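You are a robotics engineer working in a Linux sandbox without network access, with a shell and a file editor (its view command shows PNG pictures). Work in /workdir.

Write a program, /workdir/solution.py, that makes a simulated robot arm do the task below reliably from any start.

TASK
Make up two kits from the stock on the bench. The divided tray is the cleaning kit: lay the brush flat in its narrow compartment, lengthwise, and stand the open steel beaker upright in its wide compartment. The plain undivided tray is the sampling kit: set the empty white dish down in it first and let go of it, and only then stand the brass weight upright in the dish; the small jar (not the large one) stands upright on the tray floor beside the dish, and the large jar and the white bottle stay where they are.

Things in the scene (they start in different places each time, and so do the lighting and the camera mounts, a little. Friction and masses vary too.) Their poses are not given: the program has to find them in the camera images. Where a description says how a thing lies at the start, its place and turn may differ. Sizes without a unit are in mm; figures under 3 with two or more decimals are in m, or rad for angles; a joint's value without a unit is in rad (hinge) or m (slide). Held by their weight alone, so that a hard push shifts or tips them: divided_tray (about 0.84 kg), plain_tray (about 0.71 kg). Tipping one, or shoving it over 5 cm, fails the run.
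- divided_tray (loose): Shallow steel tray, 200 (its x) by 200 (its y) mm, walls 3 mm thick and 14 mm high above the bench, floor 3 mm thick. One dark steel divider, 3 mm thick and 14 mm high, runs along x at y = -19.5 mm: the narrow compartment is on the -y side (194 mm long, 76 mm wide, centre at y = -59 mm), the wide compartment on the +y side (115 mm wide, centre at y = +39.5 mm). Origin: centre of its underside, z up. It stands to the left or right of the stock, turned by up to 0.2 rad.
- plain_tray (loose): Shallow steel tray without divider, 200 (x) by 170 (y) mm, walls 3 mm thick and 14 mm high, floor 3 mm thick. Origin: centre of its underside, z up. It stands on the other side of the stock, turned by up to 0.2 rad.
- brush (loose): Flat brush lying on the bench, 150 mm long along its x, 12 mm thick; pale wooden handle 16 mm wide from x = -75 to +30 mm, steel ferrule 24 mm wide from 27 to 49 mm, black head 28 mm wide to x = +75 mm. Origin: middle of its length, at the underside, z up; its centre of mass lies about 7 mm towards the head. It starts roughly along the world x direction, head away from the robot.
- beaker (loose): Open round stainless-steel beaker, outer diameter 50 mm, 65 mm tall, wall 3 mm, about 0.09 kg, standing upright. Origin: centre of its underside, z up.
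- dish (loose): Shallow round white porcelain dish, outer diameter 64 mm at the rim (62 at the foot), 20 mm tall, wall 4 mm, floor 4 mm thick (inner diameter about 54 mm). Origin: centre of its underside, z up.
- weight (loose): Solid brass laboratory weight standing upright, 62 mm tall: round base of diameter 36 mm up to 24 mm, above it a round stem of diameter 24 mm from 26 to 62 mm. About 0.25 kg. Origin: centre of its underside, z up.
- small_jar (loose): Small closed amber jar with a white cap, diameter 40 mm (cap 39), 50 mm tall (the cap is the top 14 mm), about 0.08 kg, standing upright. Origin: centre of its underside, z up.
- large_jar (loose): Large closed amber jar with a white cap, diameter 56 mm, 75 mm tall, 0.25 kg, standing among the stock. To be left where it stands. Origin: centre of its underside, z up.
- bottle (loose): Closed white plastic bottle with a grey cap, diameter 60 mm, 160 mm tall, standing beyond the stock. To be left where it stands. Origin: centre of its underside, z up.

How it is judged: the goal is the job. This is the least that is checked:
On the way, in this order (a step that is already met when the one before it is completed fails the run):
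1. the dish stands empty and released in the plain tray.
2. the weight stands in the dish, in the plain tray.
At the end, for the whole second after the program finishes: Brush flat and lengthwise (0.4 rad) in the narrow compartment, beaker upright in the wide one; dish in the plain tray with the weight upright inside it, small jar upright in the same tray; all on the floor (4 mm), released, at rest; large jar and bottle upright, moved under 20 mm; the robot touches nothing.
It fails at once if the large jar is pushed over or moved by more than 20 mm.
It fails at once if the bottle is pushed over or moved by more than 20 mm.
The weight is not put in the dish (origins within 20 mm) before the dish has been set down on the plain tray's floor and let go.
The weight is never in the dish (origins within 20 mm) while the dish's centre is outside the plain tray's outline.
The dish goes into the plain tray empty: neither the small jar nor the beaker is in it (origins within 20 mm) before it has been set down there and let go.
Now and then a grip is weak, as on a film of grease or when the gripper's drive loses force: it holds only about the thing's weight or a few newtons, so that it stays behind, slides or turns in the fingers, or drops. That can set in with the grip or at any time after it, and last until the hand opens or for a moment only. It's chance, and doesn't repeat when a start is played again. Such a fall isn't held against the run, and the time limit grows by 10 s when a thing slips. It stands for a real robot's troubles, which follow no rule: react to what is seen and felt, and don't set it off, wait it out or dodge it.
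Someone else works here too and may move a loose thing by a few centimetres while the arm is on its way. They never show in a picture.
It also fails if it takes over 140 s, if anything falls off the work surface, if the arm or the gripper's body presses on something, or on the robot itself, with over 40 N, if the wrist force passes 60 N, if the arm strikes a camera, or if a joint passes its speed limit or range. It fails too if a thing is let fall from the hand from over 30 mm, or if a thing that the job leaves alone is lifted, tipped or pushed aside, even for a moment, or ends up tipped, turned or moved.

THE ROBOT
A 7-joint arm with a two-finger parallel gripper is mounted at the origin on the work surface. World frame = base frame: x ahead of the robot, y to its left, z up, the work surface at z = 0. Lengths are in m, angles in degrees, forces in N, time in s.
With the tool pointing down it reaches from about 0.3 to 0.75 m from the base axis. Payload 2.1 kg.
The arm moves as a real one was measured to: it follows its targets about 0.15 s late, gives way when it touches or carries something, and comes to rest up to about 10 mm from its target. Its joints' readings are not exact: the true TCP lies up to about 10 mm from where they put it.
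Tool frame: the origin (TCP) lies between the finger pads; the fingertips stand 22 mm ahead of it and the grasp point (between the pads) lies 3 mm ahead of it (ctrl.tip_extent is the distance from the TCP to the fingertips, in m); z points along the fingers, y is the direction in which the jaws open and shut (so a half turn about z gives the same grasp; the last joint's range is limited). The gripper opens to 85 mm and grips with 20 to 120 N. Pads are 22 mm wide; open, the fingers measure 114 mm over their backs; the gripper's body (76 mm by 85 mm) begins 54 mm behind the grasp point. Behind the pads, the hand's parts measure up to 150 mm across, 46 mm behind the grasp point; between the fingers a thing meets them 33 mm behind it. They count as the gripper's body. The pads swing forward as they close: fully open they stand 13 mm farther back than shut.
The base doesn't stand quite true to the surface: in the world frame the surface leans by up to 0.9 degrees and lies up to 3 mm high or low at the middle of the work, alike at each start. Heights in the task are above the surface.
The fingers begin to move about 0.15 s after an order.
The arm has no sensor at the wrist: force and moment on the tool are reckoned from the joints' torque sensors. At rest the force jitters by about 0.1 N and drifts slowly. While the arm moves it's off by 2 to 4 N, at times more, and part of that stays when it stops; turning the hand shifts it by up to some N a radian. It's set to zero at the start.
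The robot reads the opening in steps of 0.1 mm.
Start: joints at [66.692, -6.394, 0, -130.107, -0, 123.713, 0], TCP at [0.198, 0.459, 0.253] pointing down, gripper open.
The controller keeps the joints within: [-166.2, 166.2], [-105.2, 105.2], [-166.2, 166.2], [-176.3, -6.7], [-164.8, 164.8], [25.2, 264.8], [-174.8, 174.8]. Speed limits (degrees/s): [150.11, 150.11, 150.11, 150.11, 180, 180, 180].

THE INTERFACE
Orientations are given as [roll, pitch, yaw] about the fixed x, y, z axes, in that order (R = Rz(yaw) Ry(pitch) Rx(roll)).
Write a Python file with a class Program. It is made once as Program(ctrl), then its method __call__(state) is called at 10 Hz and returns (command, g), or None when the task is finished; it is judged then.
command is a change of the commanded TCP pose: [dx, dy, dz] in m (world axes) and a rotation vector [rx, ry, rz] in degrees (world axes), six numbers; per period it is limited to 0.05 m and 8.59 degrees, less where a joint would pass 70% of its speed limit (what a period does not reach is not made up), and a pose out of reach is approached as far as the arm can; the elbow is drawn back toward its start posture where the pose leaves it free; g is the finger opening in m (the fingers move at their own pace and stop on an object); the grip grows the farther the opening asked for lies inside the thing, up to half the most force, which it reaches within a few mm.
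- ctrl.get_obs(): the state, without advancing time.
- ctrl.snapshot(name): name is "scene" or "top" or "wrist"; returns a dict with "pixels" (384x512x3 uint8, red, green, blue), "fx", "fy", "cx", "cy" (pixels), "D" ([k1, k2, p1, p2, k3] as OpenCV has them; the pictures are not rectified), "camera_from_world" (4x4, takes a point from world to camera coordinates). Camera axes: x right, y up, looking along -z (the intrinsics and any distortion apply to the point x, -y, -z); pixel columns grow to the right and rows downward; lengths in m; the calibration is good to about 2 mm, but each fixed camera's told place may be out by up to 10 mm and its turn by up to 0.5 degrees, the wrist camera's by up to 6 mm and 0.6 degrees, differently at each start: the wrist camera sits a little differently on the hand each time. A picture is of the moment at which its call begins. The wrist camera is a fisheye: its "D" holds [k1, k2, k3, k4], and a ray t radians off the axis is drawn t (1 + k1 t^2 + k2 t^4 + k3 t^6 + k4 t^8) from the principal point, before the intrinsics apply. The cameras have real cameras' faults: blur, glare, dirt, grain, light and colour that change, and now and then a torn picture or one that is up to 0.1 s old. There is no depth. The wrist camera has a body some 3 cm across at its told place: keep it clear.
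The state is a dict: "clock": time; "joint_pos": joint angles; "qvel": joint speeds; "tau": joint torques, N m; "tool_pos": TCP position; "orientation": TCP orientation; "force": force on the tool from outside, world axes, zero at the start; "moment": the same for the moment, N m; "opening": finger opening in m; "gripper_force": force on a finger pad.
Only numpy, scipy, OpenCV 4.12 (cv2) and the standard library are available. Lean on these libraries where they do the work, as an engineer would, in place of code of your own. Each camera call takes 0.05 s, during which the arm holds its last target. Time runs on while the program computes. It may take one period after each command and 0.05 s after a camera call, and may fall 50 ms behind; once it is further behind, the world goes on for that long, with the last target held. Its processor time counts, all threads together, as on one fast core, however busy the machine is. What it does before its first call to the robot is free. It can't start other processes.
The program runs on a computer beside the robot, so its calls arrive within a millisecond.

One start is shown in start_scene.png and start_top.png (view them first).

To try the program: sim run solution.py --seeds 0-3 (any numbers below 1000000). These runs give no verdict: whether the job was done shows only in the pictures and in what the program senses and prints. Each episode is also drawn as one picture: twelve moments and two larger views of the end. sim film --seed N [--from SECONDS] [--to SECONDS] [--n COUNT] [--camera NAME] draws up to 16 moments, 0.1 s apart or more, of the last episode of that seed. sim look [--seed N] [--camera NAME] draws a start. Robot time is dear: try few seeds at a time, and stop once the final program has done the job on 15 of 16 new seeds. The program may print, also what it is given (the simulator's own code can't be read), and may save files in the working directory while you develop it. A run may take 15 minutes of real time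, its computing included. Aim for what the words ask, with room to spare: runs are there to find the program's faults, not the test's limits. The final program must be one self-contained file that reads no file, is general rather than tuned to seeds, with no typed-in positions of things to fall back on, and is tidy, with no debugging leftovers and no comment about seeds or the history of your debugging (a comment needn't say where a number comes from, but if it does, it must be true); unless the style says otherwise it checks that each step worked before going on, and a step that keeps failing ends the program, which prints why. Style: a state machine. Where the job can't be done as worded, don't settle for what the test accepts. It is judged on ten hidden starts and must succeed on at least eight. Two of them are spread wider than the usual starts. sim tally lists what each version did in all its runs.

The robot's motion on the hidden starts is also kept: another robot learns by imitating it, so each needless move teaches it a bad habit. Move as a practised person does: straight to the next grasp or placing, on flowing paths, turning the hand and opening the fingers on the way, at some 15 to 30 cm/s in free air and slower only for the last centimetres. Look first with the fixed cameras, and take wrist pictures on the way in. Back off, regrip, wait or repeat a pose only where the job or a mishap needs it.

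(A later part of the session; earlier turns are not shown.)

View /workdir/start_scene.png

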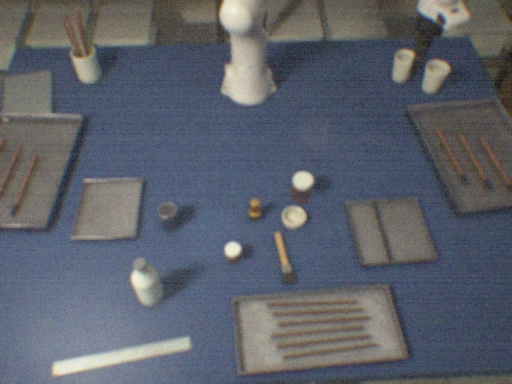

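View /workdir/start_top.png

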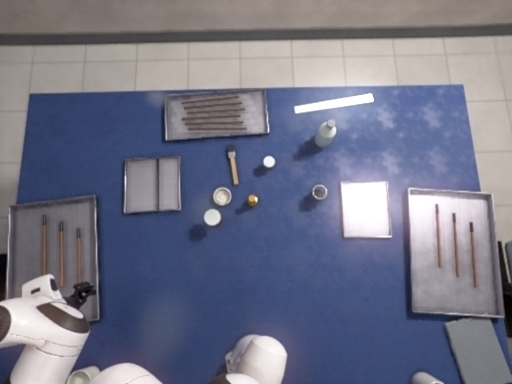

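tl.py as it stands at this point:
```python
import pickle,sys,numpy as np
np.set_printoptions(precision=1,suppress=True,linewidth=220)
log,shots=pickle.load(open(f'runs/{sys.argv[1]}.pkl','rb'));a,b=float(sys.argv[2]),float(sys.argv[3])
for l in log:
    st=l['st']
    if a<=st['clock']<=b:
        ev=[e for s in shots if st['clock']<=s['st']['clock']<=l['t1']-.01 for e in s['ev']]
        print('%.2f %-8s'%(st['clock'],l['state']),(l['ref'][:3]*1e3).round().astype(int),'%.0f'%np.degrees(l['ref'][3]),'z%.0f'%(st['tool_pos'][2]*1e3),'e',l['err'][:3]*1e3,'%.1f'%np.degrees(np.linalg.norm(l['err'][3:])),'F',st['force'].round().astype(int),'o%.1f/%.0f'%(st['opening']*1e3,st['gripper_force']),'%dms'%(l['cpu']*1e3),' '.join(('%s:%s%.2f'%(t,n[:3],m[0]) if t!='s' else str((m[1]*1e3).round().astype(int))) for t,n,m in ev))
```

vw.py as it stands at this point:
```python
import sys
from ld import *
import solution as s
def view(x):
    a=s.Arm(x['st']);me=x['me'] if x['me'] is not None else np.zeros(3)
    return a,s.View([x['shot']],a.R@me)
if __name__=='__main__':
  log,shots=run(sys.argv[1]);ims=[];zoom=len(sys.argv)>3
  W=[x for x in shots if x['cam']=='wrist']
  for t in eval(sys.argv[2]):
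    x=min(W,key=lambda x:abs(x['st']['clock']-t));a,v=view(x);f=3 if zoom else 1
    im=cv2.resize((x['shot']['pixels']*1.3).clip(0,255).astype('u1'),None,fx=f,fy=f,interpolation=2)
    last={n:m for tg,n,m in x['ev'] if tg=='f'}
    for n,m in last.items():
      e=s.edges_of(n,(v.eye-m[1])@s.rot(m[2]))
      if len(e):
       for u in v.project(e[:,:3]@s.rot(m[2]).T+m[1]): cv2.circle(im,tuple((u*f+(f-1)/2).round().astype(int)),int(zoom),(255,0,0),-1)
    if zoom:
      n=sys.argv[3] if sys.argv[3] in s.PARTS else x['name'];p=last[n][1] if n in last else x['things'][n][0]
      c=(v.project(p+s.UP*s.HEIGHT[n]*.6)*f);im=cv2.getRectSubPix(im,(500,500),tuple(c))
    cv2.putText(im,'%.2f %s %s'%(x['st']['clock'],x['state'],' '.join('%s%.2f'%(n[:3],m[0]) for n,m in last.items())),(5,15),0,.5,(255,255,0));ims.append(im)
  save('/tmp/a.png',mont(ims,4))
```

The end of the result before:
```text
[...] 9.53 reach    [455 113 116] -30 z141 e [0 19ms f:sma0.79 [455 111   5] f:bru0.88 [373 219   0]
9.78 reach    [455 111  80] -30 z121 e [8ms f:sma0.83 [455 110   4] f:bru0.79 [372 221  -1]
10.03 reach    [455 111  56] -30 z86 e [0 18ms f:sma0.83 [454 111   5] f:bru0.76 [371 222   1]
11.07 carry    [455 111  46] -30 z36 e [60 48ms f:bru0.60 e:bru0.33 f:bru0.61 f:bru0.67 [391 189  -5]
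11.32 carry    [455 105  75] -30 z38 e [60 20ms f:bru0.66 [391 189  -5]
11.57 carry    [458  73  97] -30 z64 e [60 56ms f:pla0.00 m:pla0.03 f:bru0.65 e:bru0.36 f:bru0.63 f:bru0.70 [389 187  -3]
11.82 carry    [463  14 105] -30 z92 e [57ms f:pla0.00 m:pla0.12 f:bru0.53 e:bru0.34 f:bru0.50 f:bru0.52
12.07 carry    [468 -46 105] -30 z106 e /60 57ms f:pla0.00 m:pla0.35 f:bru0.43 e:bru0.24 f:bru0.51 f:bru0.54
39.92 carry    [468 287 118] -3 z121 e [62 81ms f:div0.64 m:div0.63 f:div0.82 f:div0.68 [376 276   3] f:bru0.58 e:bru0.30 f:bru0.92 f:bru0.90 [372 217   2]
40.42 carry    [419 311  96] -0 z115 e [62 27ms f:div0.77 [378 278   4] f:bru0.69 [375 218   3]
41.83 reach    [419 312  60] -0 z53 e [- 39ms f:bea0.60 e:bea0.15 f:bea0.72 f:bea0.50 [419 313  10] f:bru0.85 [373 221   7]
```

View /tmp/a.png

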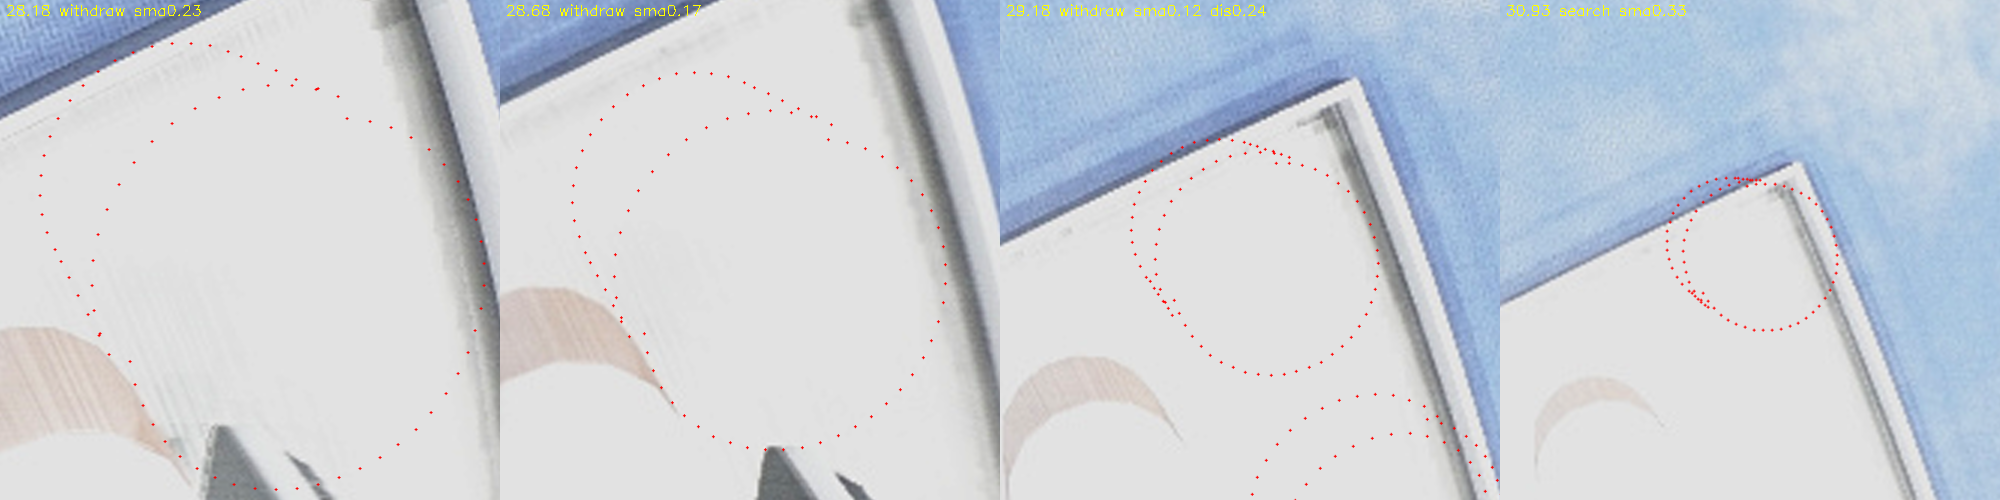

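```bash
cd /workdir; (python3 tl.py e725bc 23.9 25.5; python3 tl.py e725bc 27.3 28.6; python3 tl.py 279443 5.6 7;python3 tl.py 279443 8.3 9.3; python3 tl.py 618645 11.1 15.8) | cut -c1-150; python3 vw.py 618645 "[10.3,11.4,11.8,12.3,13,14,15.7,16]"; cp /tmp/a.png /tmp/b.png;  python3 vw.py 6d55bc "[14.2,14.7,19.6,19.9,20.2,20.5,21.8,22.2]"; python3 -c "
import cv2,numpy as np
cv2.imwrite('/tmp/a.png',np.vstack([cv2.imread('/tmp/b.png'),cv2.imread('/tmp/a.png')]))"
```

View /tmp/a.png

```text
23.98 grip     [ 397 -220   63] -30 z62 e [-1.8  1.2  1.2] 0.6 F [-2 -1 -1] o21.7/59 1ms 
24.07 carry    [ 397 -220   70] -30 z62 e [-1.6  1.1  1.3] 0.6 F [-1 -1  1] o21.7/59 22ms 
24.23 carry    [ 397 -220   84] -30 z62 e [-1.6  1.1  1.7] 0.6 F [-1  0  0] o22.7/21 0ms 
24.32 carry    [ 402 -220  101] -30 z64 e [-2.5  1.5  3.4] 0.4 F [-2 -1 -2] o22.9/11 21ms 
24.48 carry    [ 412 -220  115] -30 z78 e [-3.7  1.6  3.2] 0.2 F [-1 -2 -2] o22.9/7 1ms 
24.57 carry    [ 430 -221  126] -30 z92 e [-2.8  0.3  1.6] 0.6 F [-2 -2 -1] o20.4/0 16ms 
24.73 let_go   [ 430 -221  126] -30 z114 e [ 0.6 -4.1 -2. ] 1.0 F [-3 -2  0] o10.0/0 1ms 
24.82 let_go   [ 430 -221  126] -30 z124 e [ 2.8 -5.9 -3.5] 1.0 F [-3 -1  1] o10.0/0 1ms 
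24.93 let_go   [ 430 -221  126] -30 z128 e [ 3.7 -5.1 -2.6] 0.9 F [-1 -2  1] o15.9/0 1ms 
25.02 let_go   [ 430 -221  126] -30 z128 e [ 2.7 -3.8 -1.4] 0.9 F [-2 -2 -1] o30.8/0 0ms 
25.12 search   [ 430 -221  133] -30 z129 e [-0.2 -2.3 -2.3] 1.1 F [-1 -1  0] o45.7/0 32ms f:wei0.27 m:wei0.79 f:wei0.88 f:wei0.89 [ 401 -219    5]
25.27 search   [ 430 -221  147] -30 z129 e [-2.  -1.3 -2.3] 1.0 F [-2 -1 -3] o51.9/0 1ms 
25.38 reach    [ 429 -221  155] -30 z132 e [-2.5 -1.1 -1.3] 0.4 F [-3 -1 -1] o51.9/0 20ms f:wei0.84 [ 401 -219    4]
27.32 grip     [ 400 -219   59] -30 z58 e [-0.1  0.3  1.3] 0.3 F [-3 -2 -2] o21.8/59 1ms 
27.43 carry    [ 400 -219   66] -30 z58 e [-0.1  0.2  1.3] 0.2 F [-2 -2 -1] o21.8/59 22ms 
27.57 carry    [ 400 -219   80] -30 z58 e [-0.1  0.2  1.7] 0.2 F [-3 -2 -2] o22.8/20 2ms 
27.68 carry    [ 405 -219   99] -30 z60 e [-0.7  0.5  3.5] 0.2 F [-1 -1 -2] o23.0/10 20ms 
27.82 carry    [ 416 -219  115] -30 z75 e [-1.5  1.   3.5] 0.4 F [-3 -3 -2] o23.0/6 2ms 
27.93 carry    [ 434 -220  126] -30 z89 e [-0.9  0.2  2.2] 0.6 F [-3 -1 -3] o22.1/9 16ms 
28.07 let_go   [ 434 -220  126] -30 z113 e [ 0.9 -3.2 -1.8] 1.0 F [-2  0  1] o10.0/0 0ms 
28.18 let_go   [ 434 -220  126] -30 z124 e [ 2.9 -4.8 -3.3] 0.8 F [-3 -2  0] o10.0/0 0ms 
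28.27 let_go   [ 434 -220  126] -30 z127 e [ 3.8 -4.  -2.1] 0.7 F [-2 -3  1] o15.9/0 1ms 
28.38 let_go   [ 434 -220  126] -30 z127 e [ 2.6 -2.7 -0.9] 0.8 F [-2 -2  0] o30.8/0 0ms 
28.48 search   [ 434 -220  133] -30 z128 e [-0.2 -1.3 -1.9] 0.9 F [ 0 -1 -1] o45.7/0 31ms f:wei0.30 m:wei0.79 f:wei0.85 f:wei0.83 [ 403 -217    4]
5.67 carry    [552 -84  49] 40 z42 e [-2.  -0.7 -0.1] 0.8 F [-2  0  0] o37.4/60 43ms f:wei0.72 [ 570 -174   10]
5.82 carry    [552 -83  63] 40 z42 e [-2.3 -0.5  0.4] 0.8 F [-2  0  1] o37.4/60 2ms 
5.92 carry    [548 -80  79] 40 z44 e [-2.1  0.1  2.4] 0.5 F [-2  1 -2] o37.4/60 24ms f:wei0.73 [ 570 -174   10]
6.07 carry    [539 -73  92] 40 z57 e [-2.1 -0.3  3. ] 0.5 F [ 1  1 -2] o37.4/60 1ms 
6.17 carry    [522 -61 102] 39 z69 e [-2.2  0.2  2.8] 0.7 F [-1 -1 -1] o37.4/60 22ms f:wei0.76 [ 571 -175    8]
6.32 carry    [499 -43 108] 39 z86 e [-1.2  1.8  2.7] 0.8 F [-1  1 -1] o37.3/62 1ms 
6.42 carry    [476 -25 109] 38 z94 e [-0.5  3.9  3. ] 0.7 F [ 1 -1 -1] o38.6/12 42ms f:pla0.00 m:pla0.06 f:wei0.72 [ 570 -175   10]
6.57 carry    [453  -5 110] 37 z102 e [0.3 2.8 3.9] 0.5 F [ 0  1 -1] o38.7/7 1ms 
6.67 carry    [433  17 110] 37 z108 e [-0.6  1.7  1.1] 0.5 F [-1  0  0] o36.6/63 42ms f:pla0.00 m:pla0.15 f:wei0.67 [ 572 -173   11]
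6.82 carry    [416  40 110] 36 z112 e [-1.6 -0.6 -2.5] 0.5 F [-1  2 -2] o36.6/63 1ms 
6.92 carry    [404  68 110] 35 z114 e [-1.5 -0.6 -4. ] 0.6 F [ 0 -1 -1] o36.6/63 18ms 
8.32 carry    [440 288  71] 30 z87 e [-0.8  0.8  5.4] 0.8 F [-1 -1 -1] o36.6/63 0ms 
8.42 carry    [441 289  61] 30 z81 e [-1.3 -0.3  5. ] 0.6 F [-2  1 -1] o36.6/63 24ms f:pla0.87 [390 289   4]
8.57 carry    [442 289  54] 30 z70 e [-1.  -0.4  3.3] 0.4 F [-2  0  0] o36.6/63 1ms 
8.67 carry    [442 289  50] 30 z64 e [-1.8 -0.5  1.9] 0.5 F [-2  0  0] o36.6/63 1ms 
8.77 set_down [442 289  47] 30 z58 e [-2.3 -0.9  0.3] 0.7 F [-1  2  0] o36.6/63 1ms 
8.87 set_down [442 289  44] 30 z53 e [-2.9 -1.7 -1.4] 0.9 F [-1  1  3] o36.6/63 1ms 
8.97 release  [442 289  53] 30 z53 e [-2.9 -2.  -4.9] 0.9 F [-4 -1 10] o36.6/64 1ms 
9.07 release  [442 289  53] 30 z53 e [-2.8 -2.  -7.2] 0.8 F [-4 -1 13] o36.6/65 0ms 
9.17 release  [442 289  53] 30 z54 e [-2.4 -1.7 -4.9] 0.6 F [-2  0  1] o36.6/63 1ms 
9.27 release  [442 289  53] 30 z53 e [-1.1 -0.8 -0.1] 0.4 F [-2  1  0] o42.6/0 2ms 
11.14 grip     [599   8  61] 30 z59 e [ 0.1 -0.   1.9] 0.3 F [ 0 -2 -2] o55.9/0 0ms 
11.24 grip     [599   8  61] 30 z61 e [-0.9 -0.5 -0.1] 0.3 F [ 0 -2 -2] o49.1/62 1ms 
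11.34 carry    [599   8  68] 30 z61 e [-0.7 -0.8  0.1] 0.3 F [ 0 -2 -4] o49.1/62 21ms 
11.49 carry    [599   8  82] 30 z61 e [-0.4 -0.9  0.9] 0.3 F [-1 -2 -3] o48.5/15 0ms 
11.59 carry    [600   3  98] 30 z63 e [-0.8 -1.5  2.5] 0.4 F [-1 -2 -5] o48.5/14 17ms 
11.74 carry    [602  -8 111] 29 z77 e [-0.6 -2.9  2.5] 0.6 F [ 0  0 -5] o48.5/14 1ms 
11.84 carry    [606 -29 121] 28 z89 e [ 0.1 -4.1  1.7] 0.6 F [ 0  0 -5] o48.5/14 17ms f:sma0.84 [519 -91  16]
11.99 carry    [611 -57 127] 27 z108 e [ 1.8 -2.4  0.3] 0.6 F [ 0 -1 -3] o48.5/14 1ms 
12.09 carry    [617 -86 129] 25 z117 e [ 3.2 -3.1 -0.8] 0.6 F [ 0  1 -4] o48.5/14 32ms f:lar0.36 m:lar0.92 f:lar0.62 f:lar0.59 [448  -6  16]
12.24 carry    [ 621 -115  129] 24 z127 e [ 2.8 -2.8 -1. ] 0.6 F [ 0 -2 -3] o48.5/14 0ms 
12.34 carry    [ 623 -145  129] 22 z129 e [ 2.5 -3.3 -1. ] 0.6 F [-1  0 -2] o48.5/14 58ms f:bru0.59 m:bru0.83 f:bru0.38 f:bru0.60 [ 568 -226   24]
12.49 carry    [ 622 -174  129] 21 z130 e [-0.2 -3.5 -0.7] 0.6 F [-1  0 -3] o48.5/14 1ms 
12.59 carry    [ 619 -203  128] 19 z129 e [-2.  -4.3  0.3] 0.6 F [ 1  1 -4] o48.5/14 15ms f:sma0.82 [516 -94  19]
12.74 carry    [ 612 -231  128] 18 z128 e [-3.4 -3.7  0.8] 0.4 F [ 0 -1 -4] o48.5/14 1ms 
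12.84 carry    [ 601 -259  129] 17 z128 e [-3.9 -4.1  1. ] 0.3 F [ 1  1 -2] o48.5/14 42ms f:div0.00 m:div0.37 f:bru0.65 [ 565 -229   18]
12.99 carry    [ 589 -286  129] 15 z127 e [-2.  -3.9  1.1] 0.2 F [-1 -1 -3] o48.5/14 0ms 
13.09 carry    [ 576 -311  129] 14 z127 e [-0.4 -4.6  2. ] 0.2 F [ 2  1 -2] o48.5/14 45ms f:div0.00 m:div0.66 f:div0.00 f:div0.00
13.24 carry    [ 564 -332  128] 13 z125 e [ 2.5 -4.3  4.8] 0.2 F [-1 -3 -4] o48.5/14 1ms 
13.34 carry    [ 550 -350  134] 12 z124 e [ 2.2 -5.   4.8] 0.2 F [ 0 -1 -4] o48.5/14 41ms f:div0.65 m:div0.79 f:div0.69 f:div0.75 [ 499 -421   30]
13.49 carry    [ 540 -366  132] 11 z125 e [ 1.2 -4.7  3.4] 0.3 F [ 1 -2 -4] o48.5/14 0ms 
13.59 carry    [ 534 -375  126] 10 z129 e [-0.7 -3.9  2.1] 0.5 F [ 1 -3 -6] o48.5/14 12ms f:div0.73 [ 497 -421   28]
13.74 carry    [ 531 -379  117] 10 z131 e [-1.6 -3.1  1.1] 0.7 F [-2 -3 -2] o48.5/14 0ms 
13.84 carry    [ 532 -379  104] 10 z128 e [ 0.8 -2.1  0.2] 0.5 F [ 1 -2 -2] o48.5/14 13ms f:div0.87 [ 499 -421   24]
13.99 carry    [ 532 -378   95] 10 z120 e [ 2.1 -1.  -1.8] 0.3 F [ 0 -1 -2] o48.5/14 0ms 
14.09 carry    [ 532 -378   88] 10 z113 e [ 1.7 -1.1 -3.2] 0.3 F [-1 -1 -3] o48.5/14 0ms 
14.19 carry    [ 532 -378   85] 10 z104 e [ 0.3 -1.3 -4.3] 0.2 F [ 1 -2 -1] o48.5/14 1ms 
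14.29 set_down [ 532 -378   82] 10 z95 e [-0.5 -0.7 -3.1] 0.3 F [ 1 -2 -3] o48.5/14 0ms 
14.39 set_down [ 532 -378   79] 10 z88 e [-0.8 -0.1 -0.8] 0.2 F [ 1 -4 -2] o48.5/14 0ms 
14.49 set_down [ 532 -378   76] 10 z83 e [-1.   0.3  0.4] 0.2 F [-1 -1 -3] o48.5/14 0ms 
14.59 set_down [ 532 -378   73] 10 z80 e [-1.   0.2  0.3] 0.1 F [-2 -1 -2] o48.5/14 1ms 
14.69 set_down [ 532 -378   70] 10 z78 e [-1.2  0.  -0.6] 0.2 F [-2  0 -3] o48.5/14 0ms 
14.79 set_down [ 532 -378   67] 10 z76 e [-1.2 -0.  -1.2] 0.3 F [-1 -2 -3] o48.5/14 1ms 
14.89 set_down [ 532 -378   64] 10 z73 e [-1.1  0.1 -1.4] 0.3 F [-1 -1 -2] o48.5/14 0ms 
14.99 set_down [ 532 -378   61] 10 z69 e [-0.9  0.2 -1.2] 0.3 F [-1 -2 -3] o48.5/14 1ms 
15.09 set_down [ 532 -378   58] 10 z67 e [-1.   0.3 -1.7] 0.3 F [-2 -3 -1] o48.5/14 0ms 
15.19 set_down [ 532 -378   55] 10 z66 e [-1.2  0.3 -3.3] 0.4 F [ 0 -2  1] o48.5/14 0ms 
15.29 release  [ 532 -378   65] 10 z65 e [-1.7  0.6 -5.6] 0.5 F [-2  0  8] o47.8/62 0ms 
15.39 release  [ 532 -378   65] 10 z65 e [-1.9  0.7 -7.8] 0.5 F [-1  0  6] o47.8/62 0ms 
15.49 release  [ 532 -378   65] 10 z66 e [-2.   1.5 -5.9] 0.5 F [ 0 -2 -4] o47.8/62 0ms 
15.59 release  [ 532 -378   65] 10 z66 e [-1.7  1.3 -1.9] 0.5 F [ 0 -1 -2] o53.8/0 0ms 
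15.69 reach    [ 532 -378   72] 10 z66 e [-1.3  1.2 -0.9] 0.4 F [ 2 -1 -1] o68.1/0 24ms f:bea0.64 e:bea0.23 f:bea0.61 f:bea0.65 [ 534 -376   22]
```

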